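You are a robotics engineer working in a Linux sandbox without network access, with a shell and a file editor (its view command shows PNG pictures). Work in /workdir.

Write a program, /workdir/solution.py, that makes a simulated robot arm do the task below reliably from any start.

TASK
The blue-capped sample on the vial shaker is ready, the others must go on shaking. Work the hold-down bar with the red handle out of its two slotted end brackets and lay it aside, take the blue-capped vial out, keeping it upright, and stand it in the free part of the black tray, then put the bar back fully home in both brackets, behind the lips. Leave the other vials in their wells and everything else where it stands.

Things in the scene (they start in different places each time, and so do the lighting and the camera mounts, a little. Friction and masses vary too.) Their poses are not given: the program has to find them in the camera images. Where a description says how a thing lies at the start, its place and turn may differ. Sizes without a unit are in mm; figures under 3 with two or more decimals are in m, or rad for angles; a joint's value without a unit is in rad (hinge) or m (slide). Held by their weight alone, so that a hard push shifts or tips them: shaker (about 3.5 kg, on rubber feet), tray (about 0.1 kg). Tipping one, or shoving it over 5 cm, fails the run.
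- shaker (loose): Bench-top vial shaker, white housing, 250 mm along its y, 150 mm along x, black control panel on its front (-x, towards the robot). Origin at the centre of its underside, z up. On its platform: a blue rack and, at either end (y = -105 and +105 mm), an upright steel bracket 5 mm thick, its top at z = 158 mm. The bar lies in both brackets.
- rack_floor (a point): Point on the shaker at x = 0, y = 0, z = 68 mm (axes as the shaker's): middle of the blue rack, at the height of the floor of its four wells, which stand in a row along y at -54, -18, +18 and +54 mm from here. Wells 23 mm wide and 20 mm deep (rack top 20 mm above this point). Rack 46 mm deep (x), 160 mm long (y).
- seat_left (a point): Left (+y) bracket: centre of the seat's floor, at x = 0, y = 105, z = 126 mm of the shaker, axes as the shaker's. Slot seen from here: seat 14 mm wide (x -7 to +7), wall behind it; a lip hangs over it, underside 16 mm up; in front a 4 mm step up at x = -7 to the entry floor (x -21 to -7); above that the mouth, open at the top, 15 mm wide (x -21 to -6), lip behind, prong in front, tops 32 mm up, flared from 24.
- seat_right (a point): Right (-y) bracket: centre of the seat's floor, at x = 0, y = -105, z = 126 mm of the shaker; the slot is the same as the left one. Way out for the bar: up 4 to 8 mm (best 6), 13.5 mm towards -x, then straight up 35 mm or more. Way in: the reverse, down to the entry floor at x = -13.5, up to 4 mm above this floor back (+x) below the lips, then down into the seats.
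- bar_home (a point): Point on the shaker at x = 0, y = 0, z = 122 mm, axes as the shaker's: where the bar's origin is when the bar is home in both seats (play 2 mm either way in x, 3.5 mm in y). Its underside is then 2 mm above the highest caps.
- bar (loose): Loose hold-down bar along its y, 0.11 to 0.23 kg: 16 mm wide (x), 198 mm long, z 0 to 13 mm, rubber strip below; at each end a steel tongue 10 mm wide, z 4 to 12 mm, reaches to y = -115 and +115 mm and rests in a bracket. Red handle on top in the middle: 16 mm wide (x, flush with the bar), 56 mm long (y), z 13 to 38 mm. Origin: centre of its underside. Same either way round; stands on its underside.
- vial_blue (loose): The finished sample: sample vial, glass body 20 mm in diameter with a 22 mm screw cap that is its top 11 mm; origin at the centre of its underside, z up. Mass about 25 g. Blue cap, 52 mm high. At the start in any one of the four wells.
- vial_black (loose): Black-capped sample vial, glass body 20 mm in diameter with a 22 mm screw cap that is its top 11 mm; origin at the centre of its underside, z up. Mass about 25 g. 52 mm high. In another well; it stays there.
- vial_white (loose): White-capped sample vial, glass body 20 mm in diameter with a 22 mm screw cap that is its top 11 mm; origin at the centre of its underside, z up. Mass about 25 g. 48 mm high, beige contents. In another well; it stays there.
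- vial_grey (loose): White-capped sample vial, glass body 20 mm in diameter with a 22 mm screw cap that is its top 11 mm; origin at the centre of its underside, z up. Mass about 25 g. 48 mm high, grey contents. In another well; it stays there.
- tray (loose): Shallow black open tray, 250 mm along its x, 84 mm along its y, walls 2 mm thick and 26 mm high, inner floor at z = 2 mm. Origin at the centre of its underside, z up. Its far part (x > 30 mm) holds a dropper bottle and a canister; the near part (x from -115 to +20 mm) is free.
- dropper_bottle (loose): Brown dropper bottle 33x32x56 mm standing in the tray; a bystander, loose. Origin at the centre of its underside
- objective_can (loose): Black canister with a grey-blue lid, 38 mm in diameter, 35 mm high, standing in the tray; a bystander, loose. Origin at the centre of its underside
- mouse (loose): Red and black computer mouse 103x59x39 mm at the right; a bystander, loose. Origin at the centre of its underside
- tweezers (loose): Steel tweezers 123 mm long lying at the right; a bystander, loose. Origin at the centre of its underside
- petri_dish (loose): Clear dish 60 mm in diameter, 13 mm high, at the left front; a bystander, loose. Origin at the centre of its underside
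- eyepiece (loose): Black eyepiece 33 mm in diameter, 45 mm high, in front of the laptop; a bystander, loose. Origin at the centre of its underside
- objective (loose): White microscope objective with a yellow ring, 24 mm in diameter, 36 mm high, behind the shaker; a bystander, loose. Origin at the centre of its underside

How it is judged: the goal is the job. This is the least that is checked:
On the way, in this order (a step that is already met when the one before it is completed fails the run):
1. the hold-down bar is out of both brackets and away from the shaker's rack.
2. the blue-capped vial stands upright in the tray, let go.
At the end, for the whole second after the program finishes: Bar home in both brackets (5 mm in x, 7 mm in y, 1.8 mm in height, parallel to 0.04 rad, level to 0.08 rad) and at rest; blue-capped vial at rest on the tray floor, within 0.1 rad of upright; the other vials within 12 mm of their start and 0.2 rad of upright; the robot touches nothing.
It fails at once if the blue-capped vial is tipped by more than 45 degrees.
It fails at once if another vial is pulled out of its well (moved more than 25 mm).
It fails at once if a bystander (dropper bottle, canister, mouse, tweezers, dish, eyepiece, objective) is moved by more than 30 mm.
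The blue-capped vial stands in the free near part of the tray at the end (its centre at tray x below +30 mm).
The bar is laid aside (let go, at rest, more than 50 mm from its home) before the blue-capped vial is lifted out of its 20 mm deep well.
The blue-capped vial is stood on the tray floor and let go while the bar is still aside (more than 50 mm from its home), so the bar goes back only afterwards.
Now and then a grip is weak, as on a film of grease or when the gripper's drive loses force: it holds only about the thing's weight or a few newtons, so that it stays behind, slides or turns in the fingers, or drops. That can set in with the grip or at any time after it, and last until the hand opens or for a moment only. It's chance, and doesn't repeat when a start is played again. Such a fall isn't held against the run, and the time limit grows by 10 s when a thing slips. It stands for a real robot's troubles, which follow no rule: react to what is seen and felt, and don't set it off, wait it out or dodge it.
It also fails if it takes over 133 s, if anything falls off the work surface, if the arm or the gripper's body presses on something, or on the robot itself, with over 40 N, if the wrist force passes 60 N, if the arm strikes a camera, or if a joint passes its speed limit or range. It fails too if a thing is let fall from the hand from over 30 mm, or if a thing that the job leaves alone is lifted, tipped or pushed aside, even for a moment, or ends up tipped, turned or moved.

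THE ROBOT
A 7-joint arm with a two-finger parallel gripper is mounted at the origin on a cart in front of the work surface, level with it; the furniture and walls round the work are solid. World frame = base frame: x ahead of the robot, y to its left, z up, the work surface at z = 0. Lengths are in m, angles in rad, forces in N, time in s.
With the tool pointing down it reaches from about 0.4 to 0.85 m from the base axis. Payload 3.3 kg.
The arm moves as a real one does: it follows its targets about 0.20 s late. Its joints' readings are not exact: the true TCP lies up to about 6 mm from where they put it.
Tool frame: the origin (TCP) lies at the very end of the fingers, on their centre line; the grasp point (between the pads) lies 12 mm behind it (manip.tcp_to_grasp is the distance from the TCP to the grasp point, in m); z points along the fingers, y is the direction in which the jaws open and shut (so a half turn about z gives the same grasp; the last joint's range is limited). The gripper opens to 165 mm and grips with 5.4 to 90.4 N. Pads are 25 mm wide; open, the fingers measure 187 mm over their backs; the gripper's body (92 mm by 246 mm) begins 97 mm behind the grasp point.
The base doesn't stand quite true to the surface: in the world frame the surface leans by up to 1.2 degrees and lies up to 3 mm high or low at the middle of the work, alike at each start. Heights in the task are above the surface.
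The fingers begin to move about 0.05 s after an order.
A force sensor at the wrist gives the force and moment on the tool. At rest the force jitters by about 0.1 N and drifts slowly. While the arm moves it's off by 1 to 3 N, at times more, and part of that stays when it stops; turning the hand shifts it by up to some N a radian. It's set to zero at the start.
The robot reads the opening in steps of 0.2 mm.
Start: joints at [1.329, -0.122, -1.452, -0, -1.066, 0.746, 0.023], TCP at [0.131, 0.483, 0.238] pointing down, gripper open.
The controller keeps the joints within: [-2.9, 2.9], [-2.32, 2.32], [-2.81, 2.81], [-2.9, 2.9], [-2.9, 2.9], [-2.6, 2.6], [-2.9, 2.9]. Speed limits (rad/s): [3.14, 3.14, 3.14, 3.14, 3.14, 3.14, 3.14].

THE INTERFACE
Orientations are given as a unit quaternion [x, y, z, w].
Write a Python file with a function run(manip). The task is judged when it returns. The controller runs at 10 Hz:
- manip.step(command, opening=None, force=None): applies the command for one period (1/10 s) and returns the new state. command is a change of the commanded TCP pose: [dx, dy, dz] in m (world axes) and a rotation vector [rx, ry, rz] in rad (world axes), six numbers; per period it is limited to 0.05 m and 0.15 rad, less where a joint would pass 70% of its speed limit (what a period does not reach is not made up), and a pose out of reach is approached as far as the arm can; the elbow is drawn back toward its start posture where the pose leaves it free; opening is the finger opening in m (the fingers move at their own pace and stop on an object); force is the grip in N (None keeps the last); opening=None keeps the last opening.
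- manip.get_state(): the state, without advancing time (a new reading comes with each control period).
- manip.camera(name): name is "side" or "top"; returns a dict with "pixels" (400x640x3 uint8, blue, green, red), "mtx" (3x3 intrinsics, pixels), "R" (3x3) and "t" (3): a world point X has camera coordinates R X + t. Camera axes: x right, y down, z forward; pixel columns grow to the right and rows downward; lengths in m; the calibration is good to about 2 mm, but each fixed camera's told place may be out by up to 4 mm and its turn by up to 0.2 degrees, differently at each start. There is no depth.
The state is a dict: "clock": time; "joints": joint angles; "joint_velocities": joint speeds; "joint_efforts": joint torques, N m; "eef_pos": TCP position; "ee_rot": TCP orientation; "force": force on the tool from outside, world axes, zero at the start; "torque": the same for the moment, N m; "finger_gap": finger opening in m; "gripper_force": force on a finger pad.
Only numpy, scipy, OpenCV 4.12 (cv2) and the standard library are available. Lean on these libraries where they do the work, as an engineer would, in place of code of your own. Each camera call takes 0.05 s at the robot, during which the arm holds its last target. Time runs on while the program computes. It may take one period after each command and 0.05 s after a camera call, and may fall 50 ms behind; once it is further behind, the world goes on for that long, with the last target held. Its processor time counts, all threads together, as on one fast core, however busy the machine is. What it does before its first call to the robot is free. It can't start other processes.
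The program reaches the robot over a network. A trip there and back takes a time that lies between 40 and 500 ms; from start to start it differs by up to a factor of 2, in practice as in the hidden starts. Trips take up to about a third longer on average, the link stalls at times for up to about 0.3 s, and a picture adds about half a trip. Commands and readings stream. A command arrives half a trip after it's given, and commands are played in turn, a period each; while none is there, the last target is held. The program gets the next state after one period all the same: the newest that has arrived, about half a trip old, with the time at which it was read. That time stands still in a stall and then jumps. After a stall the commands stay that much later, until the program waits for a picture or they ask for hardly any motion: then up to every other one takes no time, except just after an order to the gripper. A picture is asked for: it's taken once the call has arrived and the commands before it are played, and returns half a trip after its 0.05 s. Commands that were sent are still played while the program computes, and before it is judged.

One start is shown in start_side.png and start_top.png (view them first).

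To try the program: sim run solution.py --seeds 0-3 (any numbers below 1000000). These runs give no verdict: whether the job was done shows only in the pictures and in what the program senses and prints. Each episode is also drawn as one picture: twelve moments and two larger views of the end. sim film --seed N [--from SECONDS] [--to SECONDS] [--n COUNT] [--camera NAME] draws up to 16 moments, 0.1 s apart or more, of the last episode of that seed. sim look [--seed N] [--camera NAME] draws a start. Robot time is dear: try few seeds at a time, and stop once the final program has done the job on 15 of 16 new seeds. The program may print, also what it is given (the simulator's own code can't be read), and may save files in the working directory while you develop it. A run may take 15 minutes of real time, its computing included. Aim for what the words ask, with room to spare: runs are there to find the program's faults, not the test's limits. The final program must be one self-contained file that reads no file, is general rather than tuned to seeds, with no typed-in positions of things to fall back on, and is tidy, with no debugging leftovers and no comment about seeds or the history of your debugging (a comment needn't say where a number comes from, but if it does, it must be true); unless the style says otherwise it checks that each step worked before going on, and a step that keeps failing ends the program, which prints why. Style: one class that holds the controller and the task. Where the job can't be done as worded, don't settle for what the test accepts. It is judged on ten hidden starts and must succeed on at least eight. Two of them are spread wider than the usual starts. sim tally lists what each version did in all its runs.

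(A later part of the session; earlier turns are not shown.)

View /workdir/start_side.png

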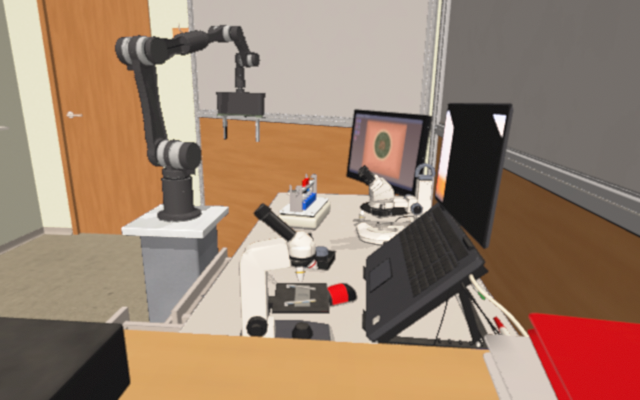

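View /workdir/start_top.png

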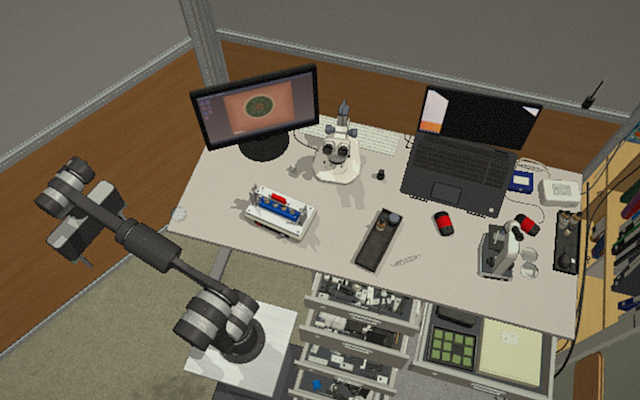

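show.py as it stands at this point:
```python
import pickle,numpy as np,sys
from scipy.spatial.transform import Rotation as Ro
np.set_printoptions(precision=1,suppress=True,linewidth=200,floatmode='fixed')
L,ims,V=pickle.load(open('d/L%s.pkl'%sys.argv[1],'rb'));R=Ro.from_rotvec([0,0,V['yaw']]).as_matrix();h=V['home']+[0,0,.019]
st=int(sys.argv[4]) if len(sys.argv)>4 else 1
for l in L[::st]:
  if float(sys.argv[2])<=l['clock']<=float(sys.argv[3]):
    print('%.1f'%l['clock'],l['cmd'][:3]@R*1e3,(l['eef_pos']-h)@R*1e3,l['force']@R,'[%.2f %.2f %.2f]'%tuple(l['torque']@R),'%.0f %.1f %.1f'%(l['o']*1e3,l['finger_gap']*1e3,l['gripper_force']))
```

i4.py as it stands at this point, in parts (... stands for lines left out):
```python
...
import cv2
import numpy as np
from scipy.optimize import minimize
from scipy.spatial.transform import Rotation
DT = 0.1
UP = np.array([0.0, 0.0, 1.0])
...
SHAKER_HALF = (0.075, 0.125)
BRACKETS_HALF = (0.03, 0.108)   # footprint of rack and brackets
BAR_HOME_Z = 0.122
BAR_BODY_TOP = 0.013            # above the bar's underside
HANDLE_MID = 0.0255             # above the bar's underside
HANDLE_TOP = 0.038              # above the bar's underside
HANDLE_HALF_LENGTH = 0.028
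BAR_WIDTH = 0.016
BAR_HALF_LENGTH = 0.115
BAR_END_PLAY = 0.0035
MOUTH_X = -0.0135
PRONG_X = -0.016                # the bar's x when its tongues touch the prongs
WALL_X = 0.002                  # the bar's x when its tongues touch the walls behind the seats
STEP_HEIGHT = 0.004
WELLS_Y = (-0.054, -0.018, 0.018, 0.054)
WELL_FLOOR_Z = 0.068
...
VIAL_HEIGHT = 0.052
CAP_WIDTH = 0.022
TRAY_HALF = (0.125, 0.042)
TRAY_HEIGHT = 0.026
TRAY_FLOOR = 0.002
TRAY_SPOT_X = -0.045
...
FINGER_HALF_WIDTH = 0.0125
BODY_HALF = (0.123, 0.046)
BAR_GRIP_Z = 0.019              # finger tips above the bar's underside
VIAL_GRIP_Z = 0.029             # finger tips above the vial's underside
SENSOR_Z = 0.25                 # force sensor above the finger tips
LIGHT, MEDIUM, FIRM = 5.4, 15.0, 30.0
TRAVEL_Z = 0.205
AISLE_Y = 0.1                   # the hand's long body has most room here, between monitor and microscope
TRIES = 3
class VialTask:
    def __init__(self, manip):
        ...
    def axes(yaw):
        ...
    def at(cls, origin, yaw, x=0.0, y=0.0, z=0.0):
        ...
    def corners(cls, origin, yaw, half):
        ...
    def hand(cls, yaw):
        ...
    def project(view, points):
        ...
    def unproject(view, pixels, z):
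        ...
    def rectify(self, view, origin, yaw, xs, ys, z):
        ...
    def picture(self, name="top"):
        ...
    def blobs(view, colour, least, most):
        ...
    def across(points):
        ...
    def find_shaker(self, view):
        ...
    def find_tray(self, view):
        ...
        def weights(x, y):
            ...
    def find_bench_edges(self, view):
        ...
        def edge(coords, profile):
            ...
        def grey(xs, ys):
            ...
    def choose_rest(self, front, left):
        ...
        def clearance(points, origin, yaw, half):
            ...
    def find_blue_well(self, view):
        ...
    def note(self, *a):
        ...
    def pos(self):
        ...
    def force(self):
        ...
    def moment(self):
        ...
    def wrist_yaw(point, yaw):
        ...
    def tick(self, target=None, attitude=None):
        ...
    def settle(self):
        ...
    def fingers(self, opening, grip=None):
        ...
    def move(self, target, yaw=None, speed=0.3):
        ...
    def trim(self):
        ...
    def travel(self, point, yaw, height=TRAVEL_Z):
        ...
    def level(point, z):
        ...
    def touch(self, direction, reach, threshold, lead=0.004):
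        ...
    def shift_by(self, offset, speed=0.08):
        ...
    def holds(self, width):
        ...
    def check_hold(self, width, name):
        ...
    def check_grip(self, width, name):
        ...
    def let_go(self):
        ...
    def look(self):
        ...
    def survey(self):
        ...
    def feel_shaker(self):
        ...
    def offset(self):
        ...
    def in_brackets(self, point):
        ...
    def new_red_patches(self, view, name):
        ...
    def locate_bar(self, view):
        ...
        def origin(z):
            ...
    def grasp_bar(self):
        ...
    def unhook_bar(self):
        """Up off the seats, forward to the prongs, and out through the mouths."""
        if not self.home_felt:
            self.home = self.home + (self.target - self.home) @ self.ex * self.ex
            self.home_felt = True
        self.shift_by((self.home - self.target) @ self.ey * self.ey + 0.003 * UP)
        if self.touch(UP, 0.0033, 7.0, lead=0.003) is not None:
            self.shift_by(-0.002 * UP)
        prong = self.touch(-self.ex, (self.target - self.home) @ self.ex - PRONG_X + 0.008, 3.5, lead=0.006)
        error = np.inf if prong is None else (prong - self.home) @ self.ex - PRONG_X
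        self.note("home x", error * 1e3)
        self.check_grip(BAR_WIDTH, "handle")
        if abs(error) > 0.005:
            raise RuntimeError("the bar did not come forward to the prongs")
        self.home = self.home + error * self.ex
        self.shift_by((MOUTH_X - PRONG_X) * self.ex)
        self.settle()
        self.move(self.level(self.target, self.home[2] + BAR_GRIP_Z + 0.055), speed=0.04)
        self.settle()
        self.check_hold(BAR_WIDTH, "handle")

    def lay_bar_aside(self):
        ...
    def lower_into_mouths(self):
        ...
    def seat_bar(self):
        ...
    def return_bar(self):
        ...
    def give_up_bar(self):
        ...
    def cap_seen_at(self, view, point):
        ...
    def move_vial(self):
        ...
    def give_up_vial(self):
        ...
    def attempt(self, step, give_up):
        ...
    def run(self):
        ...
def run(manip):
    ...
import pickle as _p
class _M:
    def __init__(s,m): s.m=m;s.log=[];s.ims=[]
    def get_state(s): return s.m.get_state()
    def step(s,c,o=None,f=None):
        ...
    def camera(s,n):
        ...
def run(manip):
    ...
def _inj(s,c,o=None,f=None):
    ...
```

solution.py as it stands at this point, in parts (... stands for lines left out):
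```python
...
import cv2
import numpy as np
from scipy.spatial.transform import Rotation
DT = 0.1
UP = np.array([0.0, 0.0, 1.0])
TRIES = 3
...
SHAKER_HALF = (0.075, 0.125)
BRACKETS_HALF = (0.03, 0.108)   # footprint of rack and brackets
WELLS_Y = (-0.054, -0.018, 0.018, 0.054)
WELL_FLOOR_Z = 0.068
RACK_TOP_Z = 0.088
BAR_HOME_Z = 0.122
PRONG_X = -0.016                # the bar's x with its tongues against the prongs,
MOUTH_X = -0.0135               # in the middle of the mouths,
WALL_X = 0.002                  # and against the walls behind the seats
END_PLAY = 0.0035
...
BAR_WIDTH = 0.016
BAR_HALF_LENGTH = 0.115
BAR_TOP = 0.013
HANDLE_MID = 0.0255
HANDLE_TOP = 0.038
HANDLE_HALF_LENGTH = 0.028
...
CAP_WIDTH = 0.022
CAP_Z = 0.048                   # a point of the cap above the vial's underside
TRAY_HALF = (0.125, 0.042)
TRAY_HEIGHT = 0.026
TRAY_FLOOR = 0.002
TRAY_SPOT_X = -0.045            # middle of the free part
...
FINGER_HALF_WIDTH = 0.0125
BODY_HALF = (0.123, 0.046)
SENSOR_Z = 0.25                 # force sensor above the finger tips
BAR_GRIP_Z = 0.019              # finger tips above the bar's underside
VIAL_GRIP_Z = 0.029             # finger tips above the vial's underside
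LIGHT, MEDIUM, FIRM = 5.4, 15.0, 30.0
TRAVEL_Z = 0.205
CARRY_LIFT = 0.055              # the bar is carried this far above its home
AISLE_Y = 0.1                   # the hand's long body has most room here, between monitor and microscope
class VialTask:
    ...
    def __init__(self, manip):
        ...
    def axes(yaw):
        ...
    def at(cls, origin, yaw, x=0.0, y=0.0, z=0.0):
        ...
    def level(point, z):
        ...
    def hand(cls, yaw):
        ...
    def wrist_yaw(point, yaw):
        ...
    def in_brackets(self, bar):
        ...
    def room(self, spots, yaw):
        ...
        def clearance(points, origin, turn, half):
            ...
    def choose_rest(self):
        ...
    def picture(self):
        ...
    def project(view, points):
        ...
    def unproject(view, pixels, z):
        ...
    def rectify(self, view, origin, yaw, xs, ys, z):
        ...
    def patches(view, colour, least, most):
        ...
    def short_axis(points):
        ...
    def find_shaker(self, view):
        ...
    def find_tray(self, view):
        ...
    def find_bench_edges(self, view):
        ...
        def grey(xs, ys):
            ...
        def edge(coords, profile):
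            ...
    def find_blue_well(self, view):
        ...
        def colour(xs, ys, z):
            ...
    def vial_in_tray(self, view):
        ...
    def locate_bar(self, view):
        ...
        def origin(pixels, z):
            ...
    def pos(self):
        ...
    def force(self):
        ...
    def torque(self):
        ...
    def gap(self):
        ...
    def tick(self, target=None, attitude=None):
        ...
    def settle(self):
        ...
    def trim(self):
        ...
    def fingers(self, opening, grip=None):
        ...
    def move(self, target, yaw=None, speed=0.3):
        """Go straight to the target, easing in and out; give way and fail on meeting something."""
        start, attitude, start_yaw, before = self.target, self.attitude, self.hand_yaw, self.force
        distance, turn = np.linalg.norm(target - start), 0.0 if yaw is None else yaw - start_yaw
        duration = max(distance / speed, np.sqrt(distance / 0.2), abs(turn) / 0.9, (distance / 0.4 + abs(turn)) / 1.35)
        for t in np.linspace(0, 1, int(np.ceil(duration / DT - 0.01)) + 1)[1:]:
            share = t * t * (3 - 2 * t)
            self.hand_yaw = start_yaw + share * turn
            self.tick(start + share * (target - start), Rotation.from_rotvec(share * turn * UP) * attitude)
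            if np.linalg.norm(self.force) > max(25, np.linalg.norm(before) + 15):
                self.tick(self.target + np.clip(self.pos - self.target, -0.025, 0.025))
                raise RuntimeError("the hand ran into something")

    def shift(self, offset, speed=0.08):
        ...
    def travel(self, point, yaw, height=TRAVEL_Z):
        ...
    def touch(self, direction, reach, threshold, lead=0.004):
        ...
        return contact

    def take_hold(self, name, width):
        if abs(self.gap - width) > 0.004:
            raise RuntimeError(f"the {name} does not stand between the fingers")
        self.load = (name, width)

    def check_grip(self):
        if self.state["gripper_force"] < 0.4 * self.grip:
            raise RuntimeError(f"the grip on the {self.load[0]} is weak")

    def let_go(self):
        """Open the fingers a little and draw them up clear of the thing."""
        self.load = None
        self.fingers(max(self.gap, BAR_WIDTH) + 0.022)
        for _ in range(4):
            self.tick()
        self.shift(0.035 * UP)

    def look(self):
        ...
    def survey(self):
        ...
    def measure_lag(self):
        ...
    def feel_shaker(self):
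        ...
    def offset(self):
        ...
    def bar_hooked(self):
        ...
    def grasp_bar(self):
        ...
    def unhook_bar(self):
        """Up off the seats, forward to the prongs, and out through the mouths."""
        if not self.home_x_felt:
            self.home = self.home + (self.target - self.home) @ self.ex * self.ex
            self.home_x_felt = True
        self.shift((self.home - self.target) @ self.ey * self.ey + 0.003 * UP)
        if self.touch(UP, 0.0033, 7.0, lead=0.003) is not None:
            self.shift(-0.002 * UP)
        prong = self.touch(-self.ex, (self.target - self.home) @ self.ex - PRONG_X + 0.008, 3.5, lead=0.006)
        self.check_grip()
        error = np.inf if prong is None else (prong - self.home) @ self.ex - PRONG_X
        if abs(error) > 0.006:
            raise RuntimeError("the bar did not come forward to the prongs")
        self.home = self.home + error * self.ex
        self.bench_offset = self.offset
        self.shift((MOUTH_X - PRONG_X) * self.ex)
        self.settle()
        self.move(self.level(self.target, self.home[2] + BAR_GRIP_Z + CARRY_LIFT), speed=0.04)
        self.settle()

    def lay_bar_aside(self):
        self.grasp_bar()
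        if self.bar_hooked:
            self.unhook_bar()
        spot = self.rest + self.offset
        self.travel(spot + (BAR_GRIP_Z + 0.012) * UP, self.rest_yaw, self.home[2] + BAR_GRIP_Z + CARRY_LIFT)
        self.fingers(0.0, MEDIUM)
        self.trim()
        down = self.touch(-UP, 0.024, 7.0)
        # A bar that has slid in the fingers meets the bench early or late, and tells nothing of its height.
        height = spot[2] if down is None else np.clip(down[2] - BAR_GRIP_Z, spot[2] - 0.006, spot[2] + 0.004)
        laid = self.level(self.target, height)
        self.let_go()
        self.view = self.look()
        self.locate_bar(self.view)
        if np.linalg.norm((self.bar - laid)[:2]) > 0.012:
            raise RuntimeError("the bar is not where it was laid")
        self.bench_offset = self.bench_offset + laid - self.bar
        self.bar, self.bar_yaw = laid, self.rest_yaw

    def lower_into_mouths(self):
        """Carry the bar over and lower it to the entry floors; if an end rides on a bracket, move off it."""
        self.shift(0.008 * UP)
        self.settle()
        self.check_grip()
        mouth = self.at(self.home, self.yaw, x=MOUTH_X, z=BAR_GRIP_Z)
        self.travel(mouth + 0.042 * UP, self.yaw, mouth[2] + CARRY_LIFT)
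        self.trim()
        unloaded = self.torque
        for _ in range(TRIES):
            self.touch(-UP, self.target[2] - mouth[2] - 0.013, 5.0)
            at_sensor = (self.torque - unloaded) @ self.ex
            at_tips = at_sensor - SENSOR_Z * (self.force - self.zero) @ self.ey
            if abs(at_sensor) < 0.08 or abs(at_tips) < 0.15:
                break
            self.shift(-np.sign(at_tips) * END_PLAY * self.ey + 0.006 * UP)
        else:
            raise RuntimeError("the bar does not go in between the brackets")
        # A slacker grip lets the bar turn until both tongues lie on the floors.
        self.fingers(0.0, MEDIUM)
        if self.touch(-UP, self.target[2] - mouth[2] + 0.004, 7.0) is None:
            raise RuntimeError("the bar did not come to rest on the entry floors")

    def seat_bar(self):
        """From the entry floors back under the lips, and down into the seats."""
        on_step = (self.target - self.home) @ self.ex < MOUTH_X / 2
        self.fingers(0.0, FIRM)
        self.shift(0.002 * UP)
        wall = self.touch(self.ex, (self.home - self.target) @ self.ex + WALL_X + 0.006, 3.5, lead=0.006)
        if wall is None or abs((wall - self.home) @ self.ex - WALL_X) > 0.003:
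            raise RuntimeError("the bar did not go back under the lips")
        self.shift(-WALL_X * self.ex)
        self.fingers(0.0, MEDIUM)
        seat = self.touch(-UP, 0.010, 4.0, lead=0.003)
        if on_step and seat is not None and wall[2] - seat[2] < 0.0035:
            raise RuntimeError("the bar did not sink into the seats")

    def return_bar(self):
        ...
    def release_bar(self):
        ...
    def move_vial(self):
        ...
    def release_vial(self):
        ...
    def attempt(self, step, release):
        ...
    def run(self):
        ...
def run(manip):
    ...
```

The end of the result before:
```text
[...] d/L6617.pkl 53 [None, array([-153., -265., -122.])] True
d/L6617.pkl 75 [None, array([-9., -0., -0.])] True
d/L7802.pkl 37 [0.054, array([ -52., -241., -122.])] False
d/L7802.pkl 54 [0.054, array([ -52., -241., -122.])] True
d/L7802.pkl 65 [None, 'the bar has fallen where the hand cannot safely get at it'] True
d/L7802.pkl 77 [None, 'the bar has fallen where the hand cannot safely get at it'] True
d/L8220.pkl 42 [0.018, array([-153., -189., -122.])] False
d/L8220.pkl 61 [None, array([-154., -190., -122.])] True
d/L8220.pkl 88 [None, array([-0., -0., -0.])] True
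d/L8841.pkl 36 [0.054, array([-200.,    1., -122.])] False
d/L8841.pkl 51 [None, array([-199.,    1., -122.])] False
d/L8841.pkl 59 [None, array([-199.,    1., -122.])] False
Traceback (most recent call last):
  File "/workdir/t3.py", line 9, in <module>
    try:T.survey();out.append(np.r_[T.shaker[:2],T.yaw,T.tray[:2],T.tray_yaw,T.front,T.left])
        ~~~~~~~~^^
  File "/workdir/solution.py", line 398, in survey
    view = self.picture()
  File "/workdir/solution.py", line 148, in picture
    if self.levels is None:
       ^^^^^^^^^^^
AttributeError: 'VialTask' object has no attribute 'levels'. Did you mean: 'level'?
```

```bash
cd /workdir; mk(){ cat solution.py wrap.py > $1.py; echo "INJ=$2" >> $1.py; }
mk i1 "(1,lambda d:d[2]>.008)"; mk i3 "(3,lambda d:np.hypot(d[0],d[1])>.1 and d[2]<.155 and d[2]>.05)"
cat solution.py wrap.py | sed 's/self.bar, self.bar_yaw = laid, self.rest_yaw/self.bar, self.bar_yaw = laid + 0.006 * self.axes(self.rest_yaw)[1], self.rest_yaw/' > i4.py
(sim run i1.py --seeds 10 > o1.txt; sim run i3.py --seeds 11 > o3.txt; sim run i4.py --seeds 2 > o4.txt) ; cat o[134].txt | cut -c1-160
```

```bash
cd /workdir; cat solution.py wrap.py > dev.py; sim run dev.py --seeds 100-107 > o.txt; grep -v -E " touch | none |drawn|printed" o.txt | cut -c1-150; sim tally | tail -5
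```

```text
seed 10: ran (89.49 s, 0.25 s of it while the program computed)
  peaks (forces smoothed over 0.04 s; joint_speed as a share of its limit): {'wrist_N': 17.4, 'joint_speed': 0.43}
  printed:
      8.5 touch [ 0.  0. -1.] [-1.000e-01  5.690e+01  1.136e+02] [-1.   0.4  6.2] [0.03 0.42 0.01]
      13.5 touch [ 0. -1.  0.] [  0.7  34.9 121.7] [-0.1  6.9 -0.2] [ 1.51  0.14 -0.04]
      21.4 none  [0. 0. 1.] [-0.  -0.2  5.6] [ 0.  -0.2 -2.1] [0.01 0.   0.02]
    INJECT 22.1917 [0.55501663 0.08679507 0.14676322]
      24.7 touch [-1.  0.  0.] [-17.2  -0.1   6.6] [4.6 0.5 3.1] [ 0.17 -1.13  0.22]
      33.4 touch [ 0.  0. -1.] [-189.9   74.  -116.2] [-1.6 -2.3  9.7] [-0.43  0.33  0.03]
    36 s: lay_bar_aside done
      49.1 touch [ 0.  0. -1.] [ -53.1 -293.5 -106.6] [-0.6 -0.2  5. ] [0.04 0.22 0.04]
    52 s: move_vial done
      67.7 none  [ 0.  0. -1.] [-13.5  -0.3  12.9] [-0.4 -0.1 -0.1] [0.02 0.02 0.02]
      72.3 none  [ 0.  0. -1.] [-13.4  -0.2  -4.1] [-0.2 -0.1  3.4] [ 0.01 -0.03 -0.  ]
    72 s: return_bar failed: the bar did not come to rest on the entry floors
      73.1 none  [ 0.  0. -1.] [-13.4  -0.2  -4.1] [-0.1  0.   3.4] [ 0.   -0.03  0.01]
      81.2 touch [ 1. -0.  0.] [ 2.8 -0.8  1.2] [-5.   0.4 -1.2] [0.18 1.36 0.32]
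      84.5 touch [ 0.  0. -1.] [ 1.1 -0.3 -4.6] [-1.7 -0.4  6. ] [-0.16  0.39  0.01]
    87 s: return_bar done
    Done: the vial stands in the tray and the bar is home.
    log 7876
seed 10 drawn, picture: /workdir/pics/film_28_10.png
1 run
seed 11: ran (84.73 s, 0.24 s of it while the program computed)
  peaks (forces smoothed over 0.04 s; joint_speed as a share of its limit): {'wrist_N': 18.82, 'joint_speed': 0.46}
  printed:
      7.3 touch [ 0.  0. -1.] [  0.2  56.9 114.2] [-1.5 -0.6  7. ] [-0.13  0.29  0.  ]
      11.1 touch [ 0. -1.  0.] [  1.1  38.1 122.6] [ 0.1  5.9 -0.4] [ 1.49 -0.01  0.06]
      19.5 none  [0. 0. 1.] [-0.  -0.   5.7] [ 0.2  0.5 -1.8] [-0.    0.02  0.01]
      21.9 touch [-1.  0.  0.] [-15.   -0.3   6.9] [ 4.5  0.4 -2.1] [ 0.15 -1.15  0.07]
      33.0 touch [ 0.  0. -1.] [  37.9 -273.8 -126.4] [-1.2 -0.1 11.6] [-0.03  0.53  0.03]
    37 s: lay_bar_aside done
      49.9 touch [ 0.  0. -1.] [  40.5 -387.4 -115.5] [-1.2  0.1  5. ] [0.05 0.17 0.  ]
    54 s: move_vial done
    INJECT 65.9833 [0.4875819  0.09073719 0.1672206 ]
    67 s: return_bar failed: the bar slipped out of the fingers
      76.9 touch [ 1. -0.  0.] [2.7 0.9 1.2] [-5.2  0.2 -1. ] [0.09 1.31 0.  ]
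      80.3 touch [ 0.  0. -1.] [ 1.   1.5 -4.6] [-1.3 -0.8  8.7] [-0.24  0.4   0.  ]
    83 s: return_bar done
    Done: the vial stands in the tray and the bar is home.
    log 4063
seed 11 drawn, picture: /workdir/pics/film_29_11.png
1 run
seed 2: ran (86.54 s, 0.24 s of it while the program computed)
  peaks (forces smoothed over 0.04 s; joint_speed as a share of its limit): {'wrist_N': 21.62, 'joint_speed': 0.33}
  printed:
      7.7 touch [ 0.  0. -1.] [  0.  -57.  113.5] [-1.7 -0.7  6.3] [-0.12  0.35  0.  ]
      11.3 touch [-0.  1.  0.] [  0.3 -43.4 121.3] [-0.4 -7.4  1.8] [-1.69  0.04  0.06]
      19.3 none  [0. 0. 1.] [-0.  -0.1  6. ] [-0.7  0.1 -2.2] [0.   0.02 0.  ]
      22.2 touch [-1.  0.  0.] [-16.7  -0.4   6.9] [ 5.2  0.5 -2.4] [ 0.21 -1.32  0.29]
      33.0 touch [ 0.  0. -1.] [ -80.9 -296.1 -124.5] [-2.7 -0.3 12.9] [0.04 0.81 0.01]
    36 s: lay_bar_aside done
      51.5 touch [ 0.  0. -1.] [  57.6 -387.  -125.1] [-1.2  0.5  7.4] [ 0.08  0.34 -0.  ]
    54 s: move_vial done
      68.0 touch [ 0.  0. -1.] [-13.1   0.2  15.9] [2.1 0.9 5.5] [-0.27 -0.56  0.23]
      72.4 none  [ 0.  0. -1.] [-13.5   3.5  12.9] [ 0.1 -0.   0.9] [0.01 0.05 0.  ]
      75.2 touch [ 0.  0. -1.] [-13.3   3.7   3.2] [-1.4 -0.8  9.9] [-0.33  0.38  0.  ]
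      79.2 touch [ 1. -0.  0.] [2.3 3.  4.4] [-5.   0.1  1.1] [0.13 1.3  0.26]
      82.0 touch [ 0.  0. -1.] [ 0.2  3.4 -1.1] [-1.  -0.9  7.4] [-0.27  0.38 -0.02]
    85 s: return_bar done
    Done: the vial stands in the tray and the bar is home.
    log 6617
seed 2 drawn, picture: /workdir/pics/film_30_2.png
1 run
```

```text
seed 100: ran (97.37 s, 0.23 s of it while the program computed)
  peaks (forces smoothed over 0.04 s; joint_speed as a share of its limit): {'wrist_N': 18.67, 'joint_speed': 0.5}
    23 s: lay_bar_aside failed: the bar did not come forward to the prongs
    50 s: lay_bar_aside done
    67 s: move_vial done
    95 s: return_bar done
    Done: the vial stands in the tray and the bar is home.
    log 2161
seed 101: ran (79.98 s, 0.23 s of it while the program computed)
  peaks (forces smoothed over 0.04 s; joint_speed as a share of its limit): {'wrist_N': 22.0, 'joint_speed': 0.45}
    35 s: lay_bar_aside done
    52 s: move_vial done
    78 s: return_bar done
    Done: the vial stands in the tray and the bar is home.
    log 3166
seed 102: ran (81.53 s, 0.31 s of it while the program computed)
  peaks (forces smoothed over 0.04 s; joint_speed as a share of its limit): {'wrist_N': 22.23, 'joint_speed': 0.34}
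    34 s: lay_bar_aside done
    53 s: move_vial done
    79 s: return_bar done
    Done: the vial stands in the tray and the bar is home.
    log 8032
seed 103: ran (57.47 s, 0.25 s of it while the program computed)
  peaks (forces smoothed over 0.04 s; joint_speed as a share of its limit): {'wrist_N': 39.05, 'joint_speed': 0.42}
    25 s: lay_bar_aside failed: the hand ran into something
    39 s: lay_bar_aside failed: the bar did not come forward to the prongs
    53 s: lay_bar_aside failed: the bar did not come forward to the prongs
    Stopped: the bar did not come forward to the prongs.
    log 4902
seed 104: ran (84.69 s, 0.23 s of it while the program computed)
  peaks (forces smoothed over 0.04 s; joint_speed as a share of its limit): {'wrist_N': 19.14, 'joint_speed': 0.36}
    35 s: lay_bar_aside done
    39 s: move_vial failed: the grip on the vial is weak
    58 s: move_vial done
    83 s: return_bar done
    Done: the vial stands in the tray and the bar is home.
    log 5958
seed 105: ran (93.97 s, 0.23 s of it while the program computed)
  peaks (forces smoothed over 0.04 s; joint_speed as a share of its limit): {'wrist_N': 21.97, 'joint_speed': 0.4}
    21 s: lay_bar_aside failed: the grip on the bar is weak
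    46 s: lay_bar_aside done
    64 s: move_vial done
    92 s: return_bar done
    Done: the vial stands in the tray and the bar is home.
    log 2861
seed 106: ran (80.68 s, 0.24 s of it while the program computed)
  peaks (forces smoothed over 0.04 s; joint_speed as a share of its limit): {'wrist_N': 20.62, 'joint_speed': 0.55}
    35 s: lay_bar_aside done
    52 s: move_vial done
    79 s: return_bar done
    Done: the vial stands in the tray and the bar is home.
    log 3569
seed 107: ran (88.04 s, 0.28 s of it while the program computed)
  peaks (forces smoothed over 0.04 s; joint_speed as a share of its limit): {'wrist_N': 20.91, 'joint_speed': 0.39}
    38 s: lay_bar_aside done
    57 s: move_vial done
    86 s: return_bar done
    Done: the vial stands in the tray and the bar is home.
    log 0631
8 run
version 9, i1.py: 1 runs, on seeds 10; peak wrist force 17 N, highest fall 0 mm, largest shift of a thing to be left alone 1 mm
version 10, i3.py: 1 runs, on seeds 11; peak wrist force 19 N, highest fall 10 mm, largest shift of a thing to be left alone 1 mm
version 11, i4.py: 1 runs, on seeds 2; peak wrist force 22 N, highest fall 0 mm, largest shift of a thing to be left alone 1 mm
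version 12, dev.py: 8 runs, on seeds 100-107; peak wrist force 39 N, highest fall 3 mm, largest shift of a thing to be left alone 23 mm
The program as it stands hasn't run.
```

```bash
cd /workdir; awk '/^seed 103: ran/,/^seed 104: ran/' o.txt; awk '/^seed 100: ran/,/^seed 101: ran/' o.txt; python3 show.py 4902 14.5 28 2; python3 show.py 2161 17 24 3; sim film --seed 103 --from 16 --to 31 --n 16 --camera side
```

```text
seed 103: ran (57.47 s, 0.25 s of it while the program computed)
  peaks (forces smoothed over 0.04 s; joint_speed as a share of its limit): {'wrist_N': 39.05, 'joint_speed': 0.42}
  printed:
      7.4 touch [ 0.  0. -1.] [-1.000e-01  5.690e+01  1.141e+02] [-1.   0.   6.7] [ 0.15  0.37 -0.01]
      12.2 touch [-0. -1.  0.] [ -0.2  27.7 122.1] [-0.6  7.5  2.3] [ 1.93  0.13 -0.08]
      20.4 none  [0. 0. 1.] [ 0.4 -0.2  6. ] [ 0.3  0.  -0.8] [ 0.05 -0.05 -0.04]
      22.3 touch [-1. -0.  0.] [-10.6  -0.2   6.4] [4.8 0.7 0. ] [ 0.16 -1.37  0.01]
    25 s: lay_bar_aside failed: the hand ran into something
      27.1 touch [ 0.  0. -1.] [-19.8   0.4  20.8] [-1.2  1.4  7.1] [ 0.33  0.31 -0.09]
      36.7 none  [0. 0. 1.] [-9.6  0.   6.1] [-0.2 -0.1 -2. ] [-0.03  0.   -0.04]
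      39.1 none  [-1. -0.  0.] [-24.1  -0.1   6.1] [ 0.1 -0.5 -1.8] [-0.16 -0.05 -0.05]
    39 s: lay_bar_aside failed: the bar did not come forward to the prongs
      41.1 touch [ 0.  0. -1.] [-24.1  -1.    2.2] [-0.1 -2.6  7.3] [-0.34  0.01 -0.05]
      50.7 none  [0. 0. 1.] [-10.1  -0.    6. ] [-0.2  0.  -2. ] [ 0.09 -0.01 -0.03]
      53.0 none  [-1. -0.  0.] [-24.1   0.    6. ] [ 0.2 -0.2 -2.1] [ 0.08 -0.04 -0.03]
    53 s: lay_bar_aside failed: the bar did not come forward to the prongs
      55.0 touch [ 0.  0. -1.] [-23.5   0.1   2.1] [-1.1 -0.2  8. ] [ 0.29  0.17 -0.17]
    Stopped: the bar did not come forward to the prongs.
    log 4902
seed 104: ran (84.69 s, 0.23 s of it while the program computed)
seed 100: ran (97.37 s, 0.23 s of it while the program computed)
  peaks (forces smoothed over 0.04 s; joint_speed as a share of its limit): {'wrist_N': 18.67, 'joint_speed': 0.5}
  printed:
      7.9 touch [ 0.  0. -1.] [  0.  -57.  114.1] [-1.  -0.1  5.6] [-0.05  0.31 -0.  ]
      12.9 touch [-0.  1.  0.] [  0.2 -33.  121.9] [-0.1 -8.1  2.6] [-1.92  0.03  0.03]
      21.1 none  [0. 0. 1.] [-0.  -0.1  6.1] [-0.3  0.2 -1.8] [ 0.    0.04 -0.  ]
      22.6 touch [-1.  0.  0.] [-3.8 -0.4  6.6] [5.  0.4 0.7] [ 0.14 -1.29 -0.01]
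    23 s: lay_bar_aside failed: the bar did not come forward to the prongs
      25.4 none  [ 0.  0. -1.] [-3.2  0.4  0.2] [5.1 0.3 1.1] [-0.   -1.36 -0.05]
      32.3 none  [0. 0. 1.] [-3.9  0.2  6.1] [-0.  -0.1 -2.3] [ 0.01  0.05 -0.01]
      35.0 touch [-1.  0.  0.] [-17.   -0.6   6.8] [ 4.6  0.3 -2.3] [ 0.14 -1.11 -0.  ]
      46.3 touch [ 0.  0. -1.] [  19.4 -267.5 -125.3] [-1.1  0.7  9.2] [ 0.05  0.52 -0.03]
    50 s: lay_bar_aside done
      63.6 touch [ 0.  0. -1.] [  13.1 -423.6 -115.1] [-1.  -0.4  6. ] [ 0.01  0.18 -0.01]
    67 s: move_vial done
      82.0 none  [ 0.  0. -1.] [-13.5   0.   12.8] [-0.1  0.3  0. ] [ 0.02  0.03 -0.01]
      85.0 touch [ 0.  0. -1.] [-13.2   0.3   3.5] [-1.4 -1.2 11.5] [-0.08  0.4  -0.01]
      89.5 touch [ 1. -0.  0.] [ 2.4 -0.3  4.9] [-4.7  0.5  0.5] [ 0.09  1.18 -0.1 ]
      92.8 touch [ 0.  0. -1.] [ 0.7  0.4 -0.6] [-0.9 -0.9  7.3] [0.04 0.26 0.04]
    95 s: return_bar done
    Done: the vial stands in the tray and the bar is home.
    log 2161
seed 101: ran (79.98 s, 0.23 s of it while the program computed)
14.6 [0.0 0.0 0.0] [-0.1 -3.4  0.0] [0.3 1.1 0.0] [0.05 0.01 -0.01] 50 49.9 0.0
14.8 [0.0 0.0 0.0] [-0.1 -3.5 -0.1] [ 0.3  1.1 -0.1] [0.04 -0.00 -0.04] 0 49.9 0.0
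15.0 [0.0 0.0 0.0] [-0.2 -3.5 -0.2] [ 0.3  1.0 -0.2] [0.04 -0.01 -0.02] 0 49.9 0.0
15.2 [0.0 0.0 0.0] [-0.2 -3.5 -0.2] [ 0.1  1.2 -0.1] [0.05 0.00 -0.04] 0 31.6 0.0
15.4 [0.0 0.0 0.0] [-2.8 -3.5 -0.4] [-5.9  1.6  5.3] [0.16 1.54 0.00] 0 16.7 5.5
15.7 [0.0 0.0 0.0] [-2.8 -3.6 -1.0] [-4.3  1.3  0.6] [0.05 1.16 0.00] 0 16.9 4.5
15.8 [-2.2  0.0  0.0] [-2.3 -3.6 -1.1] [-4.4  1.2  0.6] [0.05 1.24 0.01] 0 17.3 4.5
16.1 [0.0 0.0 0.0] [-2.1 -3.6 -1.1] [-4.6  1.0  0.7] [0.04 1.25 0.02] 0 17.5 4.5
16.2 [0.0 0.0 0.0] [-2.6 -3.7 -2.0] [-4.3  1.2  0.7] [0.03 1.21 0.01] 0 17.1 4.5
16.4 [0.0 0.0 0.0] [-3.7 -3.7 -1.8] [-3.4  1.1 -0.3] [0.04 0.90 0.02] 0 16.3 4.5
16.6 [0.0 0.0 0.0] [-3.9 -3.7 -0.5] [-2.7  1.0 -0.4] [0.04 0.71 0.04] 0 16.1 4.5
16.9 [0.0 0.0 0.0] [-3.9 -3.7 -0.2] [-2.5  1.1 -0.1] [0.04 0.62 0.04] 0 16.1 4.5
17.0 [0.0 0.0 0.0] [-4.0 -3.7 -0.1] [-2.0  1.1 -0.5] [0.05 0.52 0.04] 0 16.1 4.5
17.2 [0.0 0.0 0.0] [-4.1 -3.7 -0.1] [-1.6  1.1 -0.4] [0.05 0.43 0.04] 0 16.1 4.5
17.4 [0.0 0.0 0.0] [-4.4 -3.7  0.0] [-0.2  1.2 -0.4] [0.06 0.10 0.04] 0 16.1 4.5
17.6 [0.0 0.0 0.0] [-4.8 -3.7  0.0] [-0.1  1.5  0.1] [0.07 0.04 0.03] 0 15.9 4.5
17.8 [0.0 0.0 0.0] [-5.0 -3.7 -0.0] [0.4 1.6 0.3] [0.07 -0.02 0.00] 0 15.9 4.5
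18.0 [0.0 1.7 1.5] [-5.0 -3.7 -0.1] [0.7 1.5 0.4] [0.05 -0.05 -0.01] 0 15.9 4.5
18.1 [0.0 0.0 0.0] [-5.0 -3.7 -0.1] [0.6 1.6 0.1] [0.08 -0.06 -0.01] 0 15.9 4.5
18.4 [0.0 0.0 0.0] [-5.8 -2.6  0.1] [ 0.4  1.0 -0.2] [-0.01 -0.04 -0.04] 0 15.9 4.5
18.6 [0.0 0.0 0.0] [-6.6 -0.9  1.0] [ 0.3  1.3 -0.3] [0.02 -0.02 -0.03] 0 15.9 4.5
18.8 [0.0 0.0 0.0] [-6.6 -0.3  2.1] [ 0.4  1.3 -0.6] [0.03 -0.03 -0.03] 0 15.9 4.5
19.0 [0.0 0.0 0.0] [-6.5 -0.1  2.6] [ 0.2  1.3 -0.8] [0.03 -0.03 -0.05] 0 15.9 4.5
19.2 [0.0 0.0 1.2] [-6.5 -0.1  2.7] [ 0.2  1.5 -0.4] [0.04 0.02 -0.05] 0 15.9 4.5
19.4 [0.0 0.0 0.1] [-6.1 -0.1  2.8] [-0.1  1.5 -0.7] [0.06 0.05 -0.04] 0 15.9 4.5
19.6 [0.0 0.0 0.4] [-5.3 -0.1  4.3] [ 0.2  1.3 -0.7] [0.07 0.07 -0.04] 0 15.9 4.5
19.8 [0.0 0.0 0.0] [-5.1 -0.2  5.4] [ 0.5  1.3 -0.8] [0.04 -0.01 -0.05] 0 15.9 4.5
20.1 [0.0 0.0 0.0] [-5.2 -0.2  5.9] [ 0.5  1.3 -0.7] [0.06 -0.06 -0.04] 0 15.9 4.5
20.2 [0.0 0.0 0.0] [-5.2 -0.2  6.0] [ 0.7  1.2 -0.7] [0.05 -0.07 -0.03] 0 15.9 4.5
20.4 [0.0 0.0 0.0] [-5.2 -0.2  6.0] [ 0.6  1.0 -0.9] [0.05 -0.05 -0.04] 0 15.9 4.5
20.6 [-1.2  0.0  0.0] [-5.2 -0.2  6.0] [ 0.6  1.1 -0.8] [0.04 -0.07 -0.03] 0 15.9 4.5
20.9 [-1.2  0.0  0.0] [-5.2 -0.2  6.2] [ 0.6  1.2 -1.1] [0.06 -0.09 -0.04] 0 15.9 4.5
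21.1 [-0.1  0.0  0.0] [-5.6 -0.1  7.9] [ 0.9  1.3 -0.2] [0.05 -0.10 -0.03] 0 15.9 4.5
21.2 [-1.0  0.0  0.0] [-8.5  0.1  7.4] [1.3 1.1 0.2] [0.05 -0.21 0.05] 0 15.9 4.5
21.4 [-1.2  0.0  0.0] [-9.8  0.2  6.8] [2.4 1.1 0.3] [0.03 -0.50 -0.02] 0 16.3 4.5
21.6 [-0.4 -0.0  0.0] [-11.5   0.1   6.4] [2.6 1.0 0.6] [0.05 -0.61 -0.00] 0 16.9 4.5
21.8 [-1.1 -0.0  0.0] [-13.7  -0.1   6.3] [2.3 1.5 0.8] [0.05 -0.61 -0.03] 0 17.7 4.5
22.1 [-1.1 -0.0  0.0] [-15.7  -0.2   6.3] [2.5 1.5 1.3] [0.06 -0.61 -0.03] 0 18.5 4.5
22.2 [-0.2  0.0  0.0] [-16.0  -0.2   6.3] [4.6 1.7 0.1] [0.16 -1.22 0.02] 0 17.7 28.6
22.4 [1.2 0.0 0.0] [-16.3  -0.3   6.5] [ 6.3  1.5 -0.6] [0.14 -1.69 0.00] 0 17.7 28.9
22.6 [0.0 0.0 0.0] [-16.6  -0.3   6.7] [ 7.7  1.7 -0.3] [0.13 -2.01 -0.01] 0 17.7 29.2
22.8 [0.0 0.0 0.0] [-16.0  -0.4   6.2] [4.2 1.6 2.7] [0.14 -1.09 -0.01] 0 17.7 28.8
23.1 [0.0 0.0 0.0] [-15.7  -0.4   6.2] [3.1 1.8 4.3] [0.15 -0.76 0.01] 0 17.7 28.7
23.2 [0.0 0.0 0.0] [-15.5  -0.4   6.1] [2.0 1.7 5.0] [0.18 -0.46 0.02] 0 17.7 28.6
23.4 [0.0 0.0 0.8] [-15.5  -0.4   6.1] [1.8 1.7 5.2] [0.17 -0.41 0.03] 0 17.7 28.6
23.6 [0.0 0.0 3.5] [-15.5  -0.4   6.1] [1.7 1.7 5.3] [0.18 -0.42 -0.00] 0 17.7 28.6
23.8 [0.0 0.0 5.1] [-15.5  -0.4   6.2] [1.9 1.8 2.2] [0.13 -0.47 0.02] 0 17.7 28.4
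24.0 [0.0 0.0 5.6] [-15.8  -0.4   8.6] [ 0.3  1.2 -2.3] [0.06 -0.10 0.00] 0 17.7 27.7
24.2 [0.0 0.0 5.1] [-15.3  -0.2  14.3] [  2.1   1.7 -11.9] [0.09 -0.37 -0.04] 0 16.7 27.6
24.4 [0.0 0.0 3.5] [-20.4   0.5  20.8] [ -0.5   1.2 -40.0] [0.05 -0.09 -0.03] 0 15.7 29.7
24.6 [0.0 0.0 0.0] [-19.9   0.7  32.5] [ -6.1   3.4 -11.1] [0.11 1.08 -0.03] 0 15.7 30.0
24.8 [0.0 0.0 0.0] [-8.0 -0.5 53.9] [1.0 1.4 1.0] [0.03 -0.00 -0.03] 0 15.9 14.6
25.0 [0.0 0.0 0.0] [-17.6   0.2  37.5] [-2.4  1.8 -3.7] [0.11 0.25 -0.03] 0 16.1 14.7
25.2 [0.0 0.0 0.0] [-20.4   0.4  28.5] [ 0.2  1.5 -2.3] [0.08 -0.00 -0.06] 0 16.1 14.7
25.4 [0.0 0.0 0.0] [-20.8   0.4  27.0] [ 0.3  1.2 -2.3] [0.08 -0.02 -0.04] 0 16.1 14.7
25.6 [0.0 0.0 0.0] [-20.6   0.4  26.7] [ 0.1  1.8 -2.4] [0.10 -0.02 -0.05] 0 16.1 14.7
25.9 [ 0.0  0.0 -1.2] [-20.6   0.4  26.7] [ 0.2  1.8 -2.2] [0.09 -0.02 -0.03] 0 16.1 14.7
26.0 [ 0.0  0.0 -0.6] [-20.5   0.4  26.6] [ 0.2  2.0 -2.2] [0.10 -0.01 -0.06] 0 16.1 14.7
26.2 [ 0.0  0.0 -0.5] [-20.5   0.4  25.1] [ 0.4  1.7 -2.3] [0.10 -0.00 -0.04] 0 16.1 14.7
26.4 [ 0.0  0.0 -1.0] [-20.5   0.4  23.5] [ 0.3  1.4 -2.2] [0.08 -0.00 -0.05] 0 16.1 14.7
26.6 [ 0.0  0.0 -0.4] [-20.5   0.4  22.6] [ 0.2  1.5 -2.1] [0.08 -0.01 -0.03] 0 16.1 14.7
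26.8 [ 0.0  0.0 -0.6] [-20.4   0.4  21.4] [ 0.1  1.6 -0.7] [0.19 0.04 -0.03] 0 16.1 14.8
27.1 [ 0.0  0.0 -0.3] [-19.9   0.4  20.9] [-0.7  2.3  5.9] [0.30 0.26 -0.08] 0 16.1 15.0
27.2 [0.0 0.0 0.0] [-19.7   0.4  20.6] [-1.4  2.7 10.7] [0.41 0.46 -0.12] 38 16.1 15.2
27.4 [0.0 0.0 0.0] [-19.5   0.3  20.5] [-1.9  2.7 13.2] [0.47 0.58 -0.13] 38 16.1 15.3
27.6 [0.0 0.0 3.6] [-19.6   0.3  19.8] [-0.1  1.6 -0.6] [0.07 0.01 -0.05] 38 36.4 0.0
27.8 [ 0.0  0.0 10.4] [-20.4   0.4  19.6] [ 0.6  1.1 -0.5] [0.06 -0.01 -0.03] 38 38.0 0.0
17.2 [0.0 0.0 0.0] [ 2.5  3.2 -0.5] [-3.5  0.7  0.5] [0.02 1.01 -0.01] 0 16.1 5.4
17.5 [0.0 0.0 0.0] [ 2.5  3.2 -0.6] [-3.9  0.4  0.9] [-0.02 1.09 -0.02] 0 16.1 5.4
17.8 [0.0 0.0 0.0] [ 2.1  3.8 -0.8] [-1.3 -0.0 -0.1] [-0.03 0.43 -0.02] 0 15.9 5.4
18.1 [0.0 0.0 0.0] [ 2.0  3.8 -0.1] [-0.7  0.2  0.1] [0.01 0.16 -0.03] 0 15.9 5.4
18.4 [ 0.0 -1.7  1.5] [1.9 3.8 0.0] [0.2 0.1 0.2] [0.02 -0.04 -0.01] 0 15.9 5.4
18.7 [0.0 0.0 0.0] [1.8 3.8 0.0] [0.0 0.0 0.2] [-0.02 -0.06 -0.01] 0 15.9 15.2
19.0 [0.0 0.0 0.0] [-0.6  0.3  1.8] [-0.5 -0.3 -1.1] [-0.03 0.09 -0.01] 0 15.9 15.2
19.3 [0.0 0.0 0.0] [-0.0 -0.6  2.4] [ 0.0  0.4 -1.2] [0.01 0.04 0.00] 0 15.9 15.2
19.6 [0.0 0.0 1.2] [ 0.4 -0.4  2.4] [-0.0  0.3 -1.0] [-0.02 0.04 -0.01] 0 15.9 15.2
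19.9 [0.0 0.0 0.1] [ 0.6 -0.3  2.4] [-0.1  0.4 -0.9] [-0.03 0.04 -0.01] 0 15.9 15.2
20.2 [0.0 0.0 0.1] [ 0.8 -0.2  4.0] [-0.3  0.1 -1.4] [-0.01 0.04 -0.01] 0 15.9 15.2
20.5 [0.0 0.0 0.0] [ 0.9 -0.1  5.3] [-0.5  0.4 -1.1] [-0.00 0.06 -0.01] 0 15.9 15.2
20.8 [0.0 0.0 0.0] [ 0.9 -0.1  5.8] [ 0.1  0.3 -1.2] [0.00 0.06 0.00] 0 15.9 15.2
21.1 [0.0 0.0 0.0] [ 0.9 -0.1  6.1] [-0.2  0.4 -1.4] [-0.00 0.03 -0.00] 0 15.9 15.2
21.4 [-1.2 -0.0  0.0] [ 0.9 -0.1  6.1] [-0.3  0.4 -1.3] [0.01 0.03 -0.01] 0 15.9 15.2
21.7 [-0.1 -0.0  0.0] [ 0.9 -0.1  6.5] [ 0.3  0.4 -1.2] [0.00 -0.00 -0.01] 0 15.9 15.2
22.1 [-0.7  0.0  0.0] [-1.2  0.4  7.9] [0.8 0.1 1.6] [-0.05 -0.09 -0.02] 0 15.9 15.2
22.3 [-0.8  0.0  0.0] [-2.4  0.9  7.1] [2.8 0.9 1.5] [0.18 -0.82 -0.01] 0 15.9 15.2
22.6 [5.9 0.0 0.0] [-2.9 -0.4  6.6] [5.2 0.7 1.3] [0.16 -1.36 -0.01] 0 15.9 15.2
22.9 [0.0 0.0 0.0] [-3.7 -0.4  6.9] [6.0 0.3 1.8] [-0.01 -1.59 -0.02] 0 16.1 15.2
23.2 [0.0 0.0 0.0] [-2.9 -0.5  6.5] [4.9 1.0 1.6] [0.10 -1.35 -0.01] 0 15.9 15.0
23.5 [0.0 0.0 0.0] [-2.7 -1.1  6.0] [4.8 0.7 1.4] [0.11 -1.31 -0.01] 0 15.9 15.0
23.8 [ 0.0  0.0 -1.2] [-2.7 -1.1  6.0] [ 5.0 -0.1  1.4] [-0.09 -1.31 -0.02] 0 15.9 15.0
picture: /workdir/pics/part_0_103.png
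```

View /workdir/pics/part_0_103.png

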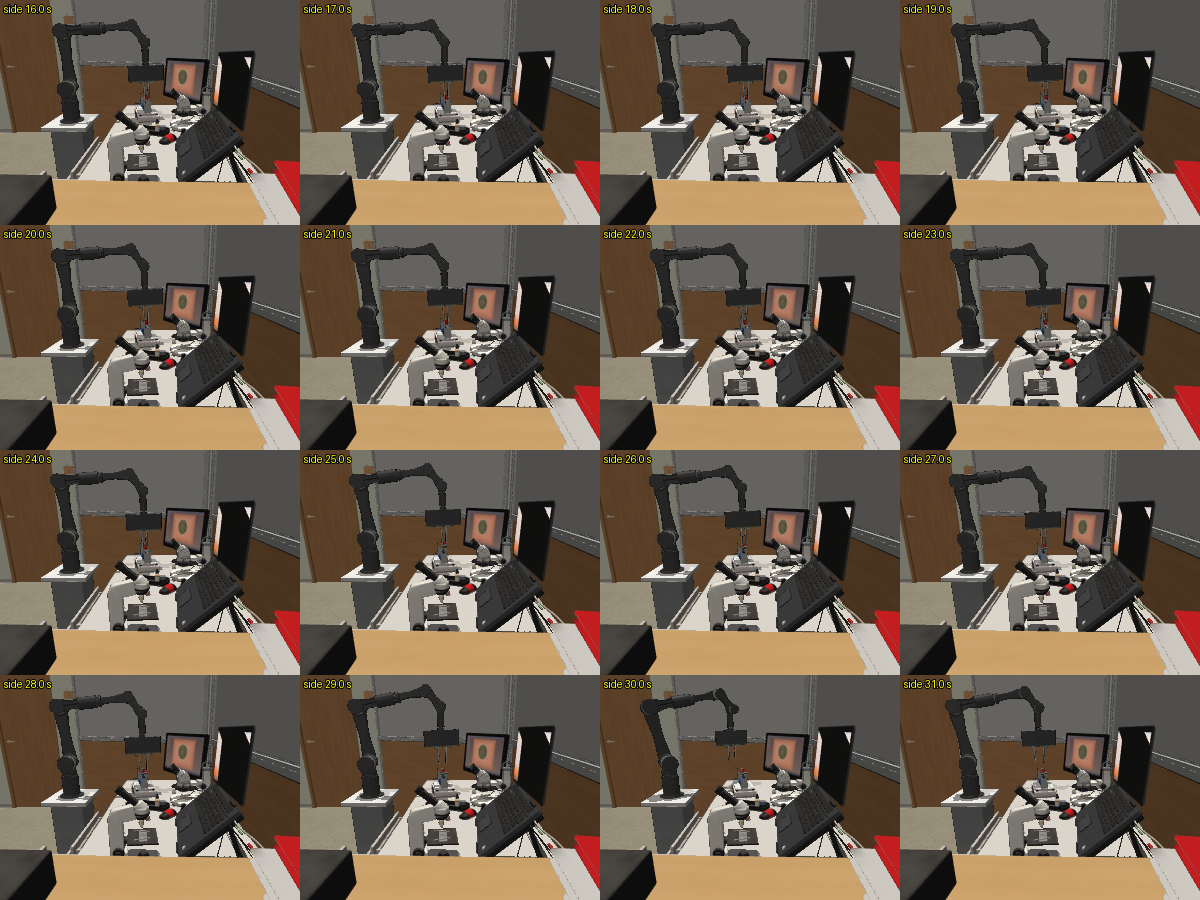

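```bash
cd /workdir; python3 - <<'E'
s=open('solution.py').read()
def rep(a,b):
    global s
    assert s.count(a)==1,(s.count(a),a); s=s.replace(a,b)
rep('''    def check_grip(self):
        if self.state["gripper_force"] < 0.4 * self.grip:
            raise RuntimeError(f"the grip on the {self.load[0]} is weak")
''','''    def check_grip(self):
        """The fingers press as ordered, and the thing has not turned so as to prise them apart."""
        name, width = self.load
        if self.state["gripper_force"] < 0.75 * self.grip:
            raise RuntimeError(f"the grip on the {name} is weak")
        if self.gap > width + 0.0008:
            raise RuntimeError(f"the {name} has turned in the fingers")
''')
rep('''            self.shift(-0.002 * UP)
        prong''','''            self.shift(-0.002 * UP)
        self.check_grip()
        prong''')
rep('''        if abs(error) > 0.006:
            raise RuntimeError("the bar did not come forward to the prongs")
        self.home = self.home + error * self.ex
        self.bench_offset = self.offset
        self.shift((MOUTH_X - PRONG_X) * self.ex)
        self.settle()
''','''        if abs(error) > 0.005:
            raise RuntimeError("the bar did not come forward to the prongs")
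        self.shift((MOUTH_X - PRONG_X) * self.ex)
        if self.touch(UP, 0.009, 7.0, lead=0.003) is not None:
            raise RuntimeError("the bar is caught under a lip")
        self.check_grip()
        self.home = self.home + error * self.ex
        self.bench_offset = self.offset
''')
rep('''        if wall is None or abs''','''        self.check_grip()
        if wall is None or abs''')
rep('''        duration = max(distance / speed, np.sqrt(distance / 0.2), abs(turn) / 0.9, (distance / 0.4 + abs(turn)) / 1.35)
''','''        acceleration = 0.8 if self.load else 1.2
        duration = max(distance / speed, np.sqrt(6 * distance / acceleration),
                       abs(turn) / 0.9, (distance / 0.4 + abs(turn)) / 1.35)
''')
rep("TRIES = 3\n","TRIES = 4\n")
open('solution.py','w').write(s)
E
cat solution.py wrap.py > dev.py; sim run dev.py --seeds 103 > o1.txt; sim run dev.py --seeds 108-114 > o.txt; cat o1.txt o.txt | grep -v -E " touch | none |drawn|printed"  | cut -c1-150; sim tally | tail -2
```

```text
seed 103: ran (95.85 s, 0.25 s of it while the program computed)
  peaks (forces smoothed over 0.04 s; joint_speed as a share of its limit): {'wrist_N': 22.05, 'joint_speed': 0.42}
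    38 s: lay_bar_aside done
    54 s: move_vial done
    59 s: return_bar failed: the grip on the bar is weak
    80 s: return_bar failed: the bar did not come to rest on the entry floors
    94 s: return_bar done
    Done: the vial stands in the tray and the bar is home.
    log 4902
1 run
seed 108: ran (92.1 s, 0.25 s of it while the program computed)
  peaks (forces smoothed over 0.04 s; joint_speed as a share of its limit): {'wrist_N': 21.92, 'joint_speed': 0.41}
    42 s: lay_bar_aside done
    60 s: move_vial done
    90 s: return_bar done
    Done: the vial stands in the tray and the bar is home.
    log 0305
seed 109: ran (86.34 s, 0.26 s of it while the program computed)
  peaks (forces smoothed over 0.04 s; joint_speed as a share of its limit): {'wrist_N': 21.9, 'joint_speed': 0.35}
    38 s: lay_bar_aside done
    56 s: move_vial done
    84 s: return_bar done
    Done: the vial stands in the tray and the bar is home.
    log 9735
seed 110: ran (88.43 s, 0.27 s of it while the program computed)
  peaks (forces smoothed over 0.04 s; joint_speed as a share of its limit): {'wrist_N': 21.21, 'joint_speed': 0.41}
    41 s: lay_bar_aside done
    58 s: move_vial done
    86 s: return_bar done
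    Done: the vial stands in the tray and the bar is home.
    log 2048
seed 111: ran (81.69 s, 0.26 s of it while the program computed)
  peaks (forces smoothed over 0.04 s; joint_speed as a share of its limit): {'wrist_N': 18.79, 'joint_speed': 0.49}
    36 s: lay_bar_aside done
    53 s: move_vial done
    80 s: return_bar done
    Done: the vial stands in the tray and the bar is home.
    log 9900
seed 112: ran (86.01 s, 0.23 s of it while the program computed)
  peaks (forces smoothed over 0.04 s; joint_speed as a share of its limit): {'wrist_N': 18.97, 'joint_speed': 0.49}
    38 s: lay_bar_aside done
    55 s: move_vial done
    84 s: return_bar done
    Done: the vial stands in the tray and the bar is home.
    log 8835
seed 113: ran (86.96 s, 0.25 s of it while the program computed)
  peaks (forces smoothed over 0.04 s; joint_speed as a share of its limit): {'wrist_N': 22.07, 'joint_speed': 0.42}
    39 s: lay_bar_aside done
    57 s: move_vial done
    85 s: return_bar done
    Done: the vial stands in the tray and the bar is home.
    log 7764
seed 114: ran (60.24 s, 0.27 s of it while the program computed)
  peaks (forces smoothed over 0.04 s; joint_speed as a share of its limit): {'wrist_N': 18.06, 'joint_speed': 0.39}
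    25 s: lay_bar_aside failed: the bar did not come forward to the prongs
    34 s: lay_bar_aside failed: the bar did not come forward to the prongs
    44 s: lay_bar_aside failed: the bar did not come forward to the prongs
    55 s: lay_bar_aside failed: the bar did not come forward to the prongs
    Stopped: the bar did not come forward to the prongs.
    log 8680
7 run
version 13, dev.py: 8 runs, on seeds 103,108-114; peak wrist force 22 N, highest fall 0 mm, largest shift of a thing to be left alone 1 mm
The program as it stands hasn't run.
```

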